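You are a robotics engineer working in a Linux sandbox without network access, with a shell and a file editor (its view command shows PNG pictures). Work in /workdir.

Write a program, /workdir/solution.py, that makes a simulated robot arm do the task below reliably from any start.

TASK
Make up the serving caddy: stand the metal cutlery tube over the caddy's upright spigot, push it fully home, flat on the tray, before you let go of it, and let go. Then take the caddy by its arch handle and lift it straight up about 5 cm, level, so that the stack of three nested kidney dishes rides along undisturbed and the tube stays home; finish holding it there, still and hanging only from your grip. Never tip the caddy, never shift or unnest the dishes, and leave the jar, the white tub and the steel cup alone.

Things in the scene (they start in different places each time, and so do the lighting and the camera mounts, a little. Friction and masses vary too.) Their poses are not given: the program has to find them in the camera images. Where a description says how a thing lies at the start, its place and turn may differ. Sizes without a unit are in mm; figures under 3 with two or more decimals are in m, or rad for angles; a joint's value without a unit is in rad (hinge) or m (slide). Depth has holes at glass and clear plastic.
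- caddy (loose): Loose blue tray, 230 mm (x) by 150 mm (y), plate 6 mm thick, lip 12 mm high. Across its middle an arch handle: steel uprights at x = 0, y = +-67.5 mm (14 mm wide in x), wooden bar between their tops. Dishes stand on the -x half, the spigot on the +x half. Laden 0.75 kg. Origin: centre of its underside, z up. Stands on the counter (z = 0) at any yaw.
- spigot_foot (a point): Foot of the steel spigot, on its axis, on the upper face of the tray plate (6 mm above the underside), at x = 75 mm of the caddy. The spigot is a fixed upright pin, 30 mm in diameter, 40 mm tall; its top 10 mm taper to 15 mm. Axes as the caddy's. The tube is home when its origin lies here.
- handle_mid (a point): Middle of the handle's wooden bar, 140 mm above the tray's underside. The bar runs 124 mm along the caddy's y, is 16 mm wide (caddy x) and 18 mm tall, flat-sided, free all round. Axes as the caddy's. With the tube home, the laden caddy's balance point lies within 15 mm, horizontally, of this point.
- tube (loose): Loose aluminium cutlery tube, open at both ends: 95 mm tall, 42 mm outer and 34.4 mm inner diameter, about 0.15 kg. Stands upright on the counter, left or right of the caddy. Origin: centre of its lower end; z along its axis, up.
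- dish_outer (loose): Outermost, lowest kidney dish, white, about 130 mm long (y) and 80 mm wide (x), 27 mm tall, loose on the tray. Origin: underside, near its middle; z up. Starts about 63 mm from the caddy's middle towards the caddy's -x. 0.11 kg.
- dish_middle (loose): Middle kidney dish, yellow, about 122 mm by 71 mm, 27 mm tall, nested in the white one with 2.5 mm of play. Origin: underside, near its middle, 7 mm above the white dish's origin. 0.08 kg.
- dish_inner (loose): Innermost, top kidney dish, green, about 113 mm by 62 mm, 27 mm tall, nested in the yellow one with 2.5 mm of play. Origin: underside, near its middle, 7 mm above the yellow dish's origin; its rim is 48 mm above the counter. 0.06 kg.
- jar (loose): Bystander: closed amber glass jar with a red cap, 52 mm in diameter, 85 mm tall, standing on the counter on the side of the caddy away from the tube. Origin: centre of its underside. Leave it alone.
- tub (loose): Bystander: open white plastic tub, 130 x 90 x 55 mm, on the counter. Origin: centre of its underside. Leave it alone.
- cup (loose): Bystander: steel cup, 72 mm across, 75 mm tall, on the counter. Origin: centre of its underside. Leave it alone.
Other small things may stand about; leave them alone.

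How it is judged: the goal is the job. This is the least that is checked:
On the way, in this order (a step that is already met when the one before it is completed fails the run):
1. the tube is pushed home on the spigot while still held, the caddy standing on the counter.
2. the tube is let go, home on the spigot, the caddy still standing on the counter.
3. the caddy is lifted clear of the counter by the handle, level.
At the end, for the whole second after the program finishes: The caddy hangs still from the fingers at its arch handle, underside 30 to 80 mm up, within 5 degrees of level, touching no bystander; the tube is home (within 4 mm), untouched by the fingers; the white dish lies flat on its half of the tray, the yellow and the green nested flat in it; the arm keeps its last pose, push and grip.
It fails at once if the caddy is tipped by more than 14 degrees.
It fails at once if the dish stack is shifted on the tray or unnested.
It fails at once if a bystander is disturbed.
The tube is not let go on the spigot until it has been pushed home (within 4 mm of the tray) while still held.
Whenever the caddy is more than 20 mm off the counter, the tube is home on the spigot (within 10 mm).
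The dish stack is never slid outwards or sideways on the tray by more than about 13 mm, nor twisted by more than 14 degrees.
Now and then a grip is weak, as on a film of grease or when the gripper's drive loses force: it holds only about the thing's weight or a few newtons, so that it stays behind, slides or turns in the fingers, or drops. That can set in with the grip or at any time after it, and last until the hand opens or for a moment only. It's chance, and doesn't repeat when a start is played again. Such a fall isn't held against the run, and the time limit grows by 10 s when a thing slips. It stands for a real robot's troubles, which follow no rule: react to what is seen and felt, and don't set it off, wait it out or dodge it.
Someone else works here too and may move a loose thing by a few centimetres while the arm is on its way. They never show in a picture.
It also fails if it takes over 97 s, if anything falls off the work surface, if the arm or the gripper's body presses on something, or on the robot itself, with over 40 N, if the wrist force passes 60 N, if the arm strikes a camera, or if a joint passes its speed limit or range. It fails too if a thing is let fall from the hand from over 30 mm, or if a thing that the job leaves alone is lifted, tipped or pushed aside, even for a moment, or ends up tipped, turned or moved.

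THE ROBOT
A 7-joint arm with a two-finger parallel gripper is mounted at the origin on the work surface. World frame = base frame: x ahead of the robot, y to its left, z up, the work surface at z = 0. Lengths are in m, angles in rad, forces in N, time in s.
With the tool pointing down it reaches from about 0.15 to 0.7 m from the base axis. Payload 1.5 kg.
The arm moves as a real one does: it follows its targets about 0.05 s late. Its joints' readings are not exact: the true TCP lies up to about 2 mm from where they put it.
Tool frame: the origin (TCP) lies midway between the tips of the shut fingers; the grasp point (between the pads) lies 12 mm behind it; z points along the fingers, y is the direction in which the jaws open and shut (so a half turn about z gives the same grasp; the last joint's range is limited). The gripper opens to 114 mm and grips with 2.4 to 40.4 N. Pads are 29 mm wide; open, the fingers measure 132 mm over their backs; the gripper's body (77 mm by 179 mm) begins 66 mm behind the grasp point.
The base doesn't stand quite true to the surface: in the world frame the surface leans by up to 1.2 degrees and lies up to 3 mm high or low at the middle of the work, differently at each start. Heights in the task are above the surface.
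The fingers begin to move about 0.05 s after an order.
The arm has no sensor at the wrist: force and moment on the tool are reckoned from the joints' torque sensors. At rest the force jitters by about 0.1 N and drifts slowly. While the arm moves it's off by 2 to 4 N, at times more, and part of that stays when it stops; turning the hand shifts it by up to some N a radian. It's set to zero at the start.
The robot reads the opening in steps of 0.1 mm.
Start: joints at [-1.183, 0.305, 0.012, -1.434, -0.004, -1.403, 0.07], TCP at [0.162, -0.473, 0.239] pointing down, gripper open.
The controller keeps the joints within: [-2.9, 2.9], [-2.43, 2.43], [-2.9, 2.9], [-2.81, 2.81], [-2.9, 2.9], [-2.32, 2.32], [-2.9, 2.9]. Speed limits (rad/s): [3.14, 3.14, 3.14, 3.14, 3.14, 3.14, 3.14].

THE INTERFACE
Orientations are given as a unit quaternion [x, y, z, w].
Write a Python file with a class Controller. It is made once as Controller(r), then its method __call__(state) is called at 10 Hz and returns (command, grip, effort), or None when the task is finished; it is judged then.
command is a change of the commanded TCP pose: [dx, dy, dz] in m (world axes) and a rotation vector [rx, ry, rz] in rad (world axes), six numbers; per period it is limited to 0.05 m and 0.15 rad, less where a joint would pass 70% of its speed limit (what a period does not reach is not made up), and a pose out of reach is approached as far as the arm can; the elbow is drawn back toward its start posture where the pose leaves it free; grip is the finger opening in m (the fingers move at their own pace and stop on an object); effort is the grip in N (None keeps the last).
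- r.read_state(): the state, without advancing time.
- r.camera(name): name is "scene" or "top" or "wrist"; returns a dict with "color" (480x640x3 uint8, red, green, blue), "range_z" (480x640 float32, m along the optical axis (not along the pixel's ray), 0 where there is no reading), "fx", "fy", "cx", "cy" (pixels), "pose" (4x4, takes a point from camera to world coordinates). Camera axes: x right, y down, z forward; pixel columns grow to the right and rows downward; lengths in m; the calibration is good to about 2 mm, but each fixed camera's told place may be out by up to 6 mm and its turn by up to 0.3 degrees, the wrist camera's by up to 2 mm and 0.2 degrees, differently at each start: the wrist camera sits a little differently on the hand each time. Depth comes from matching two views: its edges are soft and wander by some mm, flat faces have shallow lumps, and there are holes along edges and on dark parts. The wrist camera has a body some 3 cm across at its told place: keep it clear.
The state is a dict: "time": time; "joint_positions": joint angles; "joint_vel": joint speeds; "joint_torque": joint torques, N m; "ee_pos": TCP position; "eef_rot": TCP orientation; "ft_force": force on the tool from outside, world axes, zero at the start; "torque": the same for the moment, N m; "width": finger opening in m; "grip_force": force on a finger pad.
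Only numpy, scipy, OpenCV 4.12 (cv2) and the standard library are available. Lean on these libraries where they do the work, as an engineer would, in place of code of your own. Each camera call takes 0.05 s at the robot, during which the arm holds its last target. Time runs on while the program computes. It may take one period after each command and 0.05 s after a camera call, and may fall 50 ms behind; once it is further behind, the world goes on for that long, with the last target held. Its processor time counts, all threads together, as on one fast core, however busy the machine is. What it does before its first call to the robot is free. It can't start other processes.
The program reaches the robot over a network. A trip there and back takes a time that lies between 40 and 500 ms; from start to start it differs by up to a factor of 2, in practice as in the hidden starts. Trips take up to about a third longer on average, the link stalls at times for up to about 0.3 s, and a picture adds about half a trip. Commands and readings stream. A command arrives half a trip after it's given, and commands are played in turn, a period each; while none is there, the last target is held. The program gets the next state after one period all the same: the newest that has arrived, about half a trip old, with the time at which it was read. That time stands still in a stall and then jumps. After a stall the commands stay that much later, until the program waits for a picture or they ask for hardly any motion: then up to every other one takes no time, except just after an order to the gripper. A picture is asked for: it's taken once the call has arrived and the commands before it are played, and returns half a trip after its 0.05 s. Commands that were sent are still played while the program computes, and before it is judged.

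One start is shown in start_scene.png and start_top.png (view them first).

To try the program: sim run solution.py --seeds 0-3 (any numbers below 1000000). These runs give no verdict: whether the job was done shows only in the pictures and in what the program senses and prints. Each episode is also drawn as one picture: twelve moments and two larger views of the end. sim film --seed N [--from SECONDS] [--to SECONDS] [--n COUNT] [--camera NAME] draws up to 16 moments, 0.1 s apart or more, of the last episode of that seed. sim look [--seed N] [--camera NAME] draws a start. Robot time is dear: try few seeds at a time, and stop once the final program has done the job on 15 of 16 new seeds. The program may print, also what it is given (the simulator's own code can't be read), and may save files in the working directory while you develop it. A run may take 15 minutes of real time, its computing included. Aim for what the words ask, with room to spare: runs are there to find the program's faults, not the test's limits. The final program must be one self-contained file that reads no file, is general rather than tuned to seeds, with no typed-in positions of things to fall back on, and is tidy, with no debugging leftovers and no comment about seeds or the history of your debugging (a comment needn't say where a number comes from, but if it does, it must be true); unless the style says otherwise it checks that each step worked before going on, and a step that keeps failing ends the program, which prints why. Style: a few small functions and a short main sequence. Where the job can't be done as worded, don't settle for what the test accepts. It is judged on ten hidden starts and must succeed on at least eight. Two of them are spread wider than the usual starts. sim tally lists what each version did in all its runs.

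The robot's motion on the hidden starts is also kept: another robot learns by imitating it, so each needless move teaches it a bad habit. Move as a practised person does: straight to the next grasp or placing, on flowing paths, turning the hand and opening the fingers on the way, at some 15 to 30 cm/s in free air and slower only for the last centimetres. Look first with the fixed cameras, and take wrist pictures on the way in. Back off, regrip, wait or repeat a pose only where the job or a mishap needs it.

View /workdir/start_scene.png

View /workdir/start_top.png

```bash
cd /workdir; ls -la; sim --help; sim run --help; sim look --help; sim film --help; nproc; python3 -c "import matplotlib; print(matplotlib.__version__)"
```

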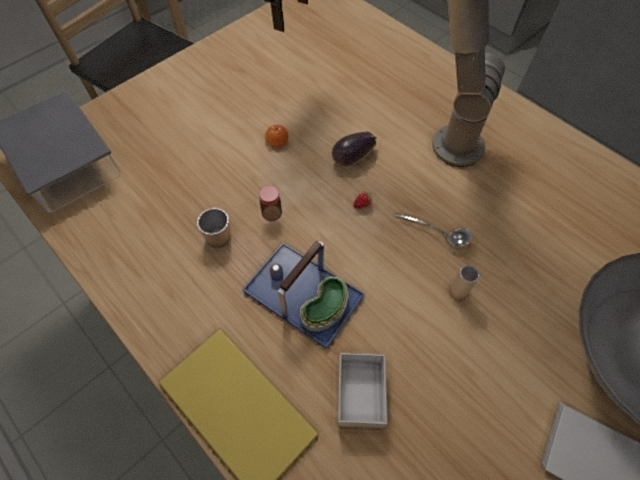

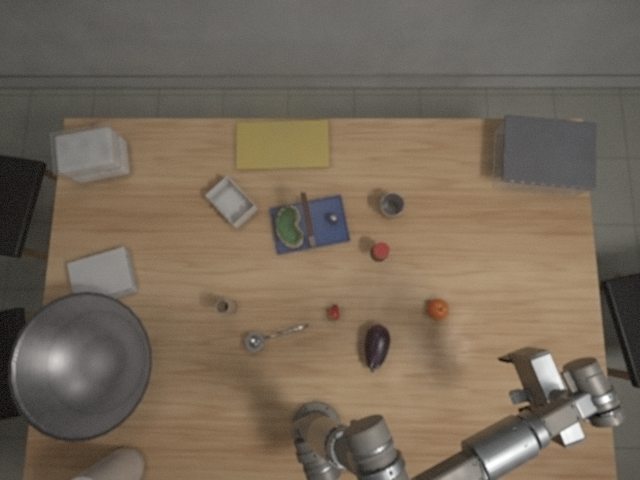

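```text
total 796
drwxr-xr-x  3 agent agent   4096 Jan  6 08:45 .
drwxr-xr-x 23 root  root    4096 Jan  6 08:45 ..
drwxr-xr-x  2 agent agent   4096 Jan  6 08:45 pics
-rw-r--r--  1 agent agent 411421 Jan  1  1970 start_scene.png
-rw-r--r--  1 agent agent 387803 Jan  1  1970 start_top.png
usage: sim [-h] {run,look,film,tally} ...

positional arguments:
  {run,look,film,tally}

options:
  -h, --help            show this help message and exit
usage: sim run [-h] [--seeds SEEDS] [--film] program

positional arguments:
  program

options:
  -h, --help     show this help message and exit
  --seeds SEEDS
  --film
usage: sim look [-h] [--seed SEED] [--camera CAMERA]

options:
  -h, --help       show this help message and exit
  --seed SEED
  --camera CAMERA
usage: sim film [-h] [--seed SEED] [--from START] [--to STOP] [--n N]
                [--camera CAMERA]

options:
  -h, --help       show this help message and exit
  --seed SEED
  --from START
  --to STOP
  --n N
  --camera CAMERA
4
Traceback (most recent call last):
  File "<string>", line 1, in <module>
    import matplotlib; print(matplotlib.__version__)
    ^^^^^^^^^^^^^^^^^
ModuleNotFoundError: No module named 'matplotlib'
```

```bash
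cd /workdir; mkdir -p data; cat > grab.py <<'E'
import numpy as np, pickle, time, os
class Controller:
    def __init__(s,r):
        s.r=r
    def __call__(s,st):
        d={'state':st}
        for n in ('scene','top','wrist'):
            d[n]=s.r.camera(n)
            print(n,s.r.read_state()['time'])
        k=len(os.listdir('data'))
        pickle.dump(d,open('data/s%d_%d.pkl'%(k,os.getpid()),'wb'))
        print(k,st)
        for n in ('scene','top','wrist'): print(n,d[n]['pose'].round(3),[d[n][q] for q in('fx','fy','cx','cy')])
        return None
E
sim run grab.py --seeds 0-5; ls data pics
```

```text
seed 0: ran (2.32 s)
  peaks (forces smoothed over 0.04 s; joint_speed as a share of its limit): {'wrist_N': 0.69, 'joint_speed': 0.01}
  printed:
    scene 0.2417
    top 0.5917
    wrist 0.925
    3 {'time': 0.0, 'joint_positions': array([-1.18098957e+00,  3.09267110e-01,  1.45601573e-02, -1.43864167e+00,
            1.12505535e-03, -1.40133281e+00,  6.76878565e-02]), 'joint_vel': array([-0.00193817, -0.00359142, -0.00363989,  0.00167708, -0.00674782,
            0.00861199,  0.00368836]), 'joint_torque': array([-1.09331919e-01, -1.51382748e+01, -6.13386124e-01,  8.32495183e+00,
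           -3.48974865e-01,  1.24388765e-04,  2.50086016e-02]), 'ee_pos': array([ 0.16513889, -0.47069878,  0.23434488]), 'eef_rot': array([ 0.81532378, -0.57898613, -0.00180103, -0.00435187]), 'ft_force': array([0., 0., 0.]), 'torque': array([-0.00402182, -0.00260146, -0.00604945]), 'grip_force': 0.0, 'width': 0.11424}
    scene [[-0.758  0.562 -0.332  0.832]
     [ 0.653  0.664 -0.365  0.36 ]
     [ 0.015 -0.493 -0.87   0.999]
     [ 0.     0.     0.     1.   ]] [461.80490158653964, 461.80490158653964, 317.8148841439128, 240.27679190043835]
    top [[-0.007 -0.99   0.141  0.344]
     [-1.     0.009  0.008 -0.042]
     [-0.009 -0.141 -0.99   1.238]
     [ 0.     0.     0.     1.   ]] [408.56187757113946, 408.56187757113946, 320.6674757673849, 246.0571200560341]
    wrist [[-0.944 -0.319 -0.08   0.196]
     [-0.329  0.913  0.243 -0.535]
     [-0.005  0.256 -0.967  0.398]
     [ 0.     0.     0.     1.   ]] [366.5704718857505, 366.5704718857505, 315.7993856525072, 242.15188079151136]
seed 1: ran (2.18 s)
  peaks (forces smoothed over 0.04 s; joint_speed as a share of its limit): {'wrist_N': 0.48, 'joint_speed': 0.01}
  printed:
    scene 0.2083
    top 0.5
    wrist 0.8
    2 {'time': 0.0, 'joint_positions': array([-1.18518534e+00,  3.09501643e-01,  1.45055394e-02, -1.43400271e+00,
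            1.25176219e-03, -1.40020296e+00,  6.71811141e-02]), 'joint_vel': array([ 0.00969157, -0.00031843,  0.00288836, -0.00096215, -0.0165378 ,
            0.01066579, -0.00063387]), 'joint_torque': array([ 2.68836871e-01, -1.52774180e+01, -4.23330316e-01,  1.06526952e+01,
           -3.80525419e-01,  9.81020666e-03,  2.62701643e-02]), 'ee_pos': array([ 0.1640029 , -0.47336058,  0.23591442]), 'eef_rot': array([ 8.14235069e-01, -5.80527503e-01,  5.94542332e-04, -2.95252951e-03]), 'ft_force': array([0., 0., 0.]), 'torque': array([ 0.00596966, -0.0136583 ,  0.00404095]), 'grip_force': 0.0, 'width': 0.11424}
    scene [[-0.727  0.586 -0.359  0.85 ]
     [ 0.687  0.632 -0.359  0.351]
     [ 0.016 -0.507 -0.862  0.948]
     [ 0.     0.     0.     1.   ]] [461.80490158653964, 461.80490158653964, 317.8148841439128, 240.27679190043835]
    top [[-0.02  -0.991  0.134  0.347]
     [-1.     0.02  -0.    -0.016]
     [-0.002 -0.134 -0.991  1.259]
     [ 0.     0.     0.     1.   ]] [408.56187757113946, 408.56187757113946, 320.6674757673849, 246.0571200560341]
    wrist [[-0.946 -0.315 -0.077  0.194]
     [-0.325  0.915  0.239 -0.537]
     [-0.005  0.251 -0.968  0.4  ]
     [ 0.     0.     0.     1.   ]] [366.5704718857505, 366.5704718857505, 315.7993856525072, 242.15188079151136]
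seed 2: ran (2.07 s)
  peaks (forces smoothed over 0.04 s; joint_speed as a share of its limit): {'wrist_N': 0.16, 'joint_speed': 0.0}
  printed:
    scene 0.1833
    top 0.4417
    wrist 0.7
    0 {'time': 0.0, 'joint_positions': array([-1.18106079e+00,  3.09440832e-01,  1.44811711e-02, -1.43394188e+00,
            1.03160926e-03, -1.40421962e+00,  6.83667091e-02]), 'joint_vel': array([ 0.00695883,  0.00097667,  0.00109986, -0.00102087,  0.00621371,
            0.00371687,  0.00294873]), 'joint_torque': array([-1.86970738e-01, -1.51569352e+01, -6.78063705e-01,  1.05923356e+01,
           -3.45412928e-01, -1.20602146e-01, -3.60438117e-03]), 'ee_pos': array([ 0.16538426, -0.471551  ,  0.23597994]), 'eef_rot': array([ 0.81509166, -0.57931795, -0.00113283, -0.00387525]), 'ft_force': array([0., 0., 0.]), 'torque': array([ 0.00150344,  0.00784353, -0.00427188]), 'grip_force': 0.0, 'width': 0.11424}
    scene [[-0.749  0.574 -0.331  0.847]
     [ 0.662  0.645 -0.381  0.364]
     [-0.005 -0.504 -0.863  0.984]
     [ 0.     0.     0.     1.   ]] [461.80490158653964, 461.80490158653964, 317.8148841439128, 240.27679190043835]
    top [[ 0.014 -0.989  0.149  0.333]
     [-1.    -0.016 -0.011 -0.018]
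     [ 0.013 -0.149 -0.989  1.261]
     [ 0.     0.     0.     1.   ]] [408.56187757113946, 408.56187757113946, 320.6674757673849, 246.0571200560341]
    wrist [[-0.945 -0.318 -0.079  0.197]
     [-0.328  0.913  0.242 -0.535]
     [-0.005  0.254 -0.967  0.4  ]
     [ 0.     0.     0.     1.   ]] [366.5704718857505, 366.5704718857505, 315.7993856525072, 242.15188079151136]
seed 3: ran (2.07 s, 0.05 s of it while the program computed)
  peaks (forces smoothed over 0.04 s; joint_speed as a share of its limit): {'wrist_N': 0.27, 'joint_speed': 0.0}
  printed:
    scene 0.2333
    top 0.475
    wrist 0.7
    1 {'time': 0.0, 'joint_positions': array([-1.18092476e+00,  3.04904892e-01,  1.46933196e-02, -1.43392494e+00,
            1.39454411e-03, -1.39998324e+00,  6.86992604e-02]), 'joint_vel': array([ 0.00096466,  0.00045838,  0.00081977,  0.00027299, -0.00064844,
           -0.00102561,  0.00042264]), 'joint_torque': array([-4.53024711e-01, -2.00443134e+01, -6.97713967e-01,  1.05426847e+01,
           -3.92777499e-01,  9.80535668e-03,  2.46763689e-02]), 'ee_pos': array([ 0.1661237 , -0.4725624 ,  0.23823316]), 'eef_rot': array([ 0.81507824, -0.57934197,  0.00270821, -0.00173415]), 'ft_force': array([0., 0., 0.]), 'torque': array([-0.00397307, -0.00552328, -0.00844606]), 'grip_force': 0.0, 'width': 0.11424}
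    scene [[-0.744  0.588 -0.318  0.831]
     [ 0.668  0.643 -0.375  0.356]
     [-0.016 -0.491 -0.871  0.986]
     [ 0.     0.     0.     1.   ]] [461.80490158653964, 461.80490158653964, 317.8148841439128, 240.27679190043835]
    top [[ 0.023 -0.991  0.135  0.325]
     [-1.    -0.022  0.016 -0.025]
     [-0.013 -0.136 -0.991  1.257]
     [ 0.     0.     0.     1.   ]] [408.56187757113946, 408.56187757113946, 320.6674757673849, 246.0571200560341]
    wrist [[-0.945 -0.319 -0.076  0.196]
     [-0.328  0.915  0.234 -0.535]
     [-0.005  0.246 -0.969  0.403]
     [ 0.     0.     0.     1.   ]] [366.5704718857505, 366.5704718857505, 315.7993856525072, 242.15188079151136]
seed 4: ran (1.97 s)
  peaks (forces smoothed over 0.04 s; joint_speed as a share of its limit): {'wrist_N': 0.39, 'joint_speed': 0.01}
  printed:
    scene 0.1667
    top 0.3833
    wrist 0.6083
    5 {'time': 0.0, 'joint_positions': array([-1.18515238e+00,  3.04907672e-01,  1.44710277e-02, -1.43874720e+00,
            1.07251608e-03, -1.40280075e+00,  6.79355251e-02]), 'joint_vel': array([-8.32014840e-03, -1.86101119e-03,  9.68813685e-04,  5.00906732e-05,
            2.84163069e-04,  1.26393964e-03,  4.27933466e-03]), 'joint_torque': array([ 2.12901441e-01, -1.99169526e+01, -4.90351175e-01,  8.29079676e+00,
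           -3.30564647e-01, -2.57071356e-01, -8.78385477e-03]), 'ee_pos': array([ 0.16286922, -0.47079355,  0.23648353]), 'eef_rot': array([ 8.14031222e-01, -5.80809811e-01, -6.42651118e-04, -3.56655530e-03]), 'ft_force': array([0., 0., 0.]), 'torque': array([ 0.01568785, -0.01126767,  0.01684695]), 'grip_force': 0.0, 'width': 0.11424}
    scene [[-0.723  0.585 -0.369  0.859]
     [ 0.691  0.614 -0.381  0.391]
     [ 0.003 -0.53  -0.848  0.976]
     [ 0.     0.     0.     1.   ]] [461.80490158653964, 461.80490158653964, 317.8148841439128, 240.27679190043835]
    top [[ 0.012 -0.99   0.141  0.342]
     [-1.    -0.01   0.012 -0.026]
     [-0.011 -0.141 -0.99   1.265]
     [ 0.     0.     0.     1.   ]] [408.56187757113946, 408.56187757113946, 320.6674757673849, 246.0571200560341]
    wrist [[-0.946 -0.315 -0.078  0.193]
     [-0.324  0.915  0.241 -0.535]
     [-0.004  0.253 -0.967  0.4  ]
     [ 0.     0.     0.     1.   ]] [366.5704718857505, 366.5704718857505, 315.7993856525072, 242.15188079151136]
seed 5: ran (2.03 s)
  peaks (forces smoothed over 0.04 s; joint_speed as a share of its limit): {'wrist_N': 0.19, 'joint_speed': 0.01}
  printed:
    scene 0.175
    top 0.425
    wrist 0.675
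    4 {'time': 0.0, 'joint_positions': array([-1.18105161e+00,  3.04902064e-01,  1.45990950e-02, -1.43393591e+00,
            1.28093872e-03, -1.40584419e+00,  6.73824082e-02]), 'joint_vel': array([-0.00166159, -0.00195523,  0.0011084 ,  0.00043388,  0.02104569,
            0.00302078, -0.0016527 ]), 'joint_torque': array([-2.02866209e-01, -1.96462495e+01, -5.05923565e-01,  1.06278467e+01,
           -4.13364074e-01,  1.67633385e-02,  2.96750688e-02]), 'ee_pos': array([ 0.16525122, -0.47088271,  0.23823683]), 'eef_rot': array([ 8.15407154e-01, -5.78878972e-01,  1.70932309e-04, -3.20614704e-03]), 'ft_force': array([0., 0., 0.]), 'torque': array([-0.0013258 ,  0.00354876,  0.00568869]), 'grip_force': 0.0, 'width': 0.11424}
    scene [[-0.778  0.539 -0.324  0.838]
     [ 0.628  0.685 -0.368  0.342]
     [ 0.024 -0.49  -0.871  0.983]
     [ 0.     0.     0.     1.   ]] [461.80490158653964, 461.80490158653964, 317.8148841439128, 240.27679190043835]
    top [[-0.016 -0.99   0.137  0.336]
     [-1.     0.016 -0.002 -0.027]
     [-0.    -0.137 -0.991  1.247]
     [ 0.     0.     0.     1.   ]] [408.56187757113946, 408.56187757113946, 320.6674757673849, 246.0571200560341]
    wrist [[-0.944 -0.319 -0.078  0.196]
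     [-0.329  0.914  0.239 -0.534]
     [-0.005  0.252 -0.968  0.402]
     [ 0.     0.     0.     1.   ]] [366.5704718857505, 366.5704718857505, 315.7993856525072, 242.15188079151136]
6 run
data:
s0_898.pkl
s1_896.pkl
s2_900.pkl
s3_897.pkl
s4_1494.pkl
s5_1491.pkl

pics:
```

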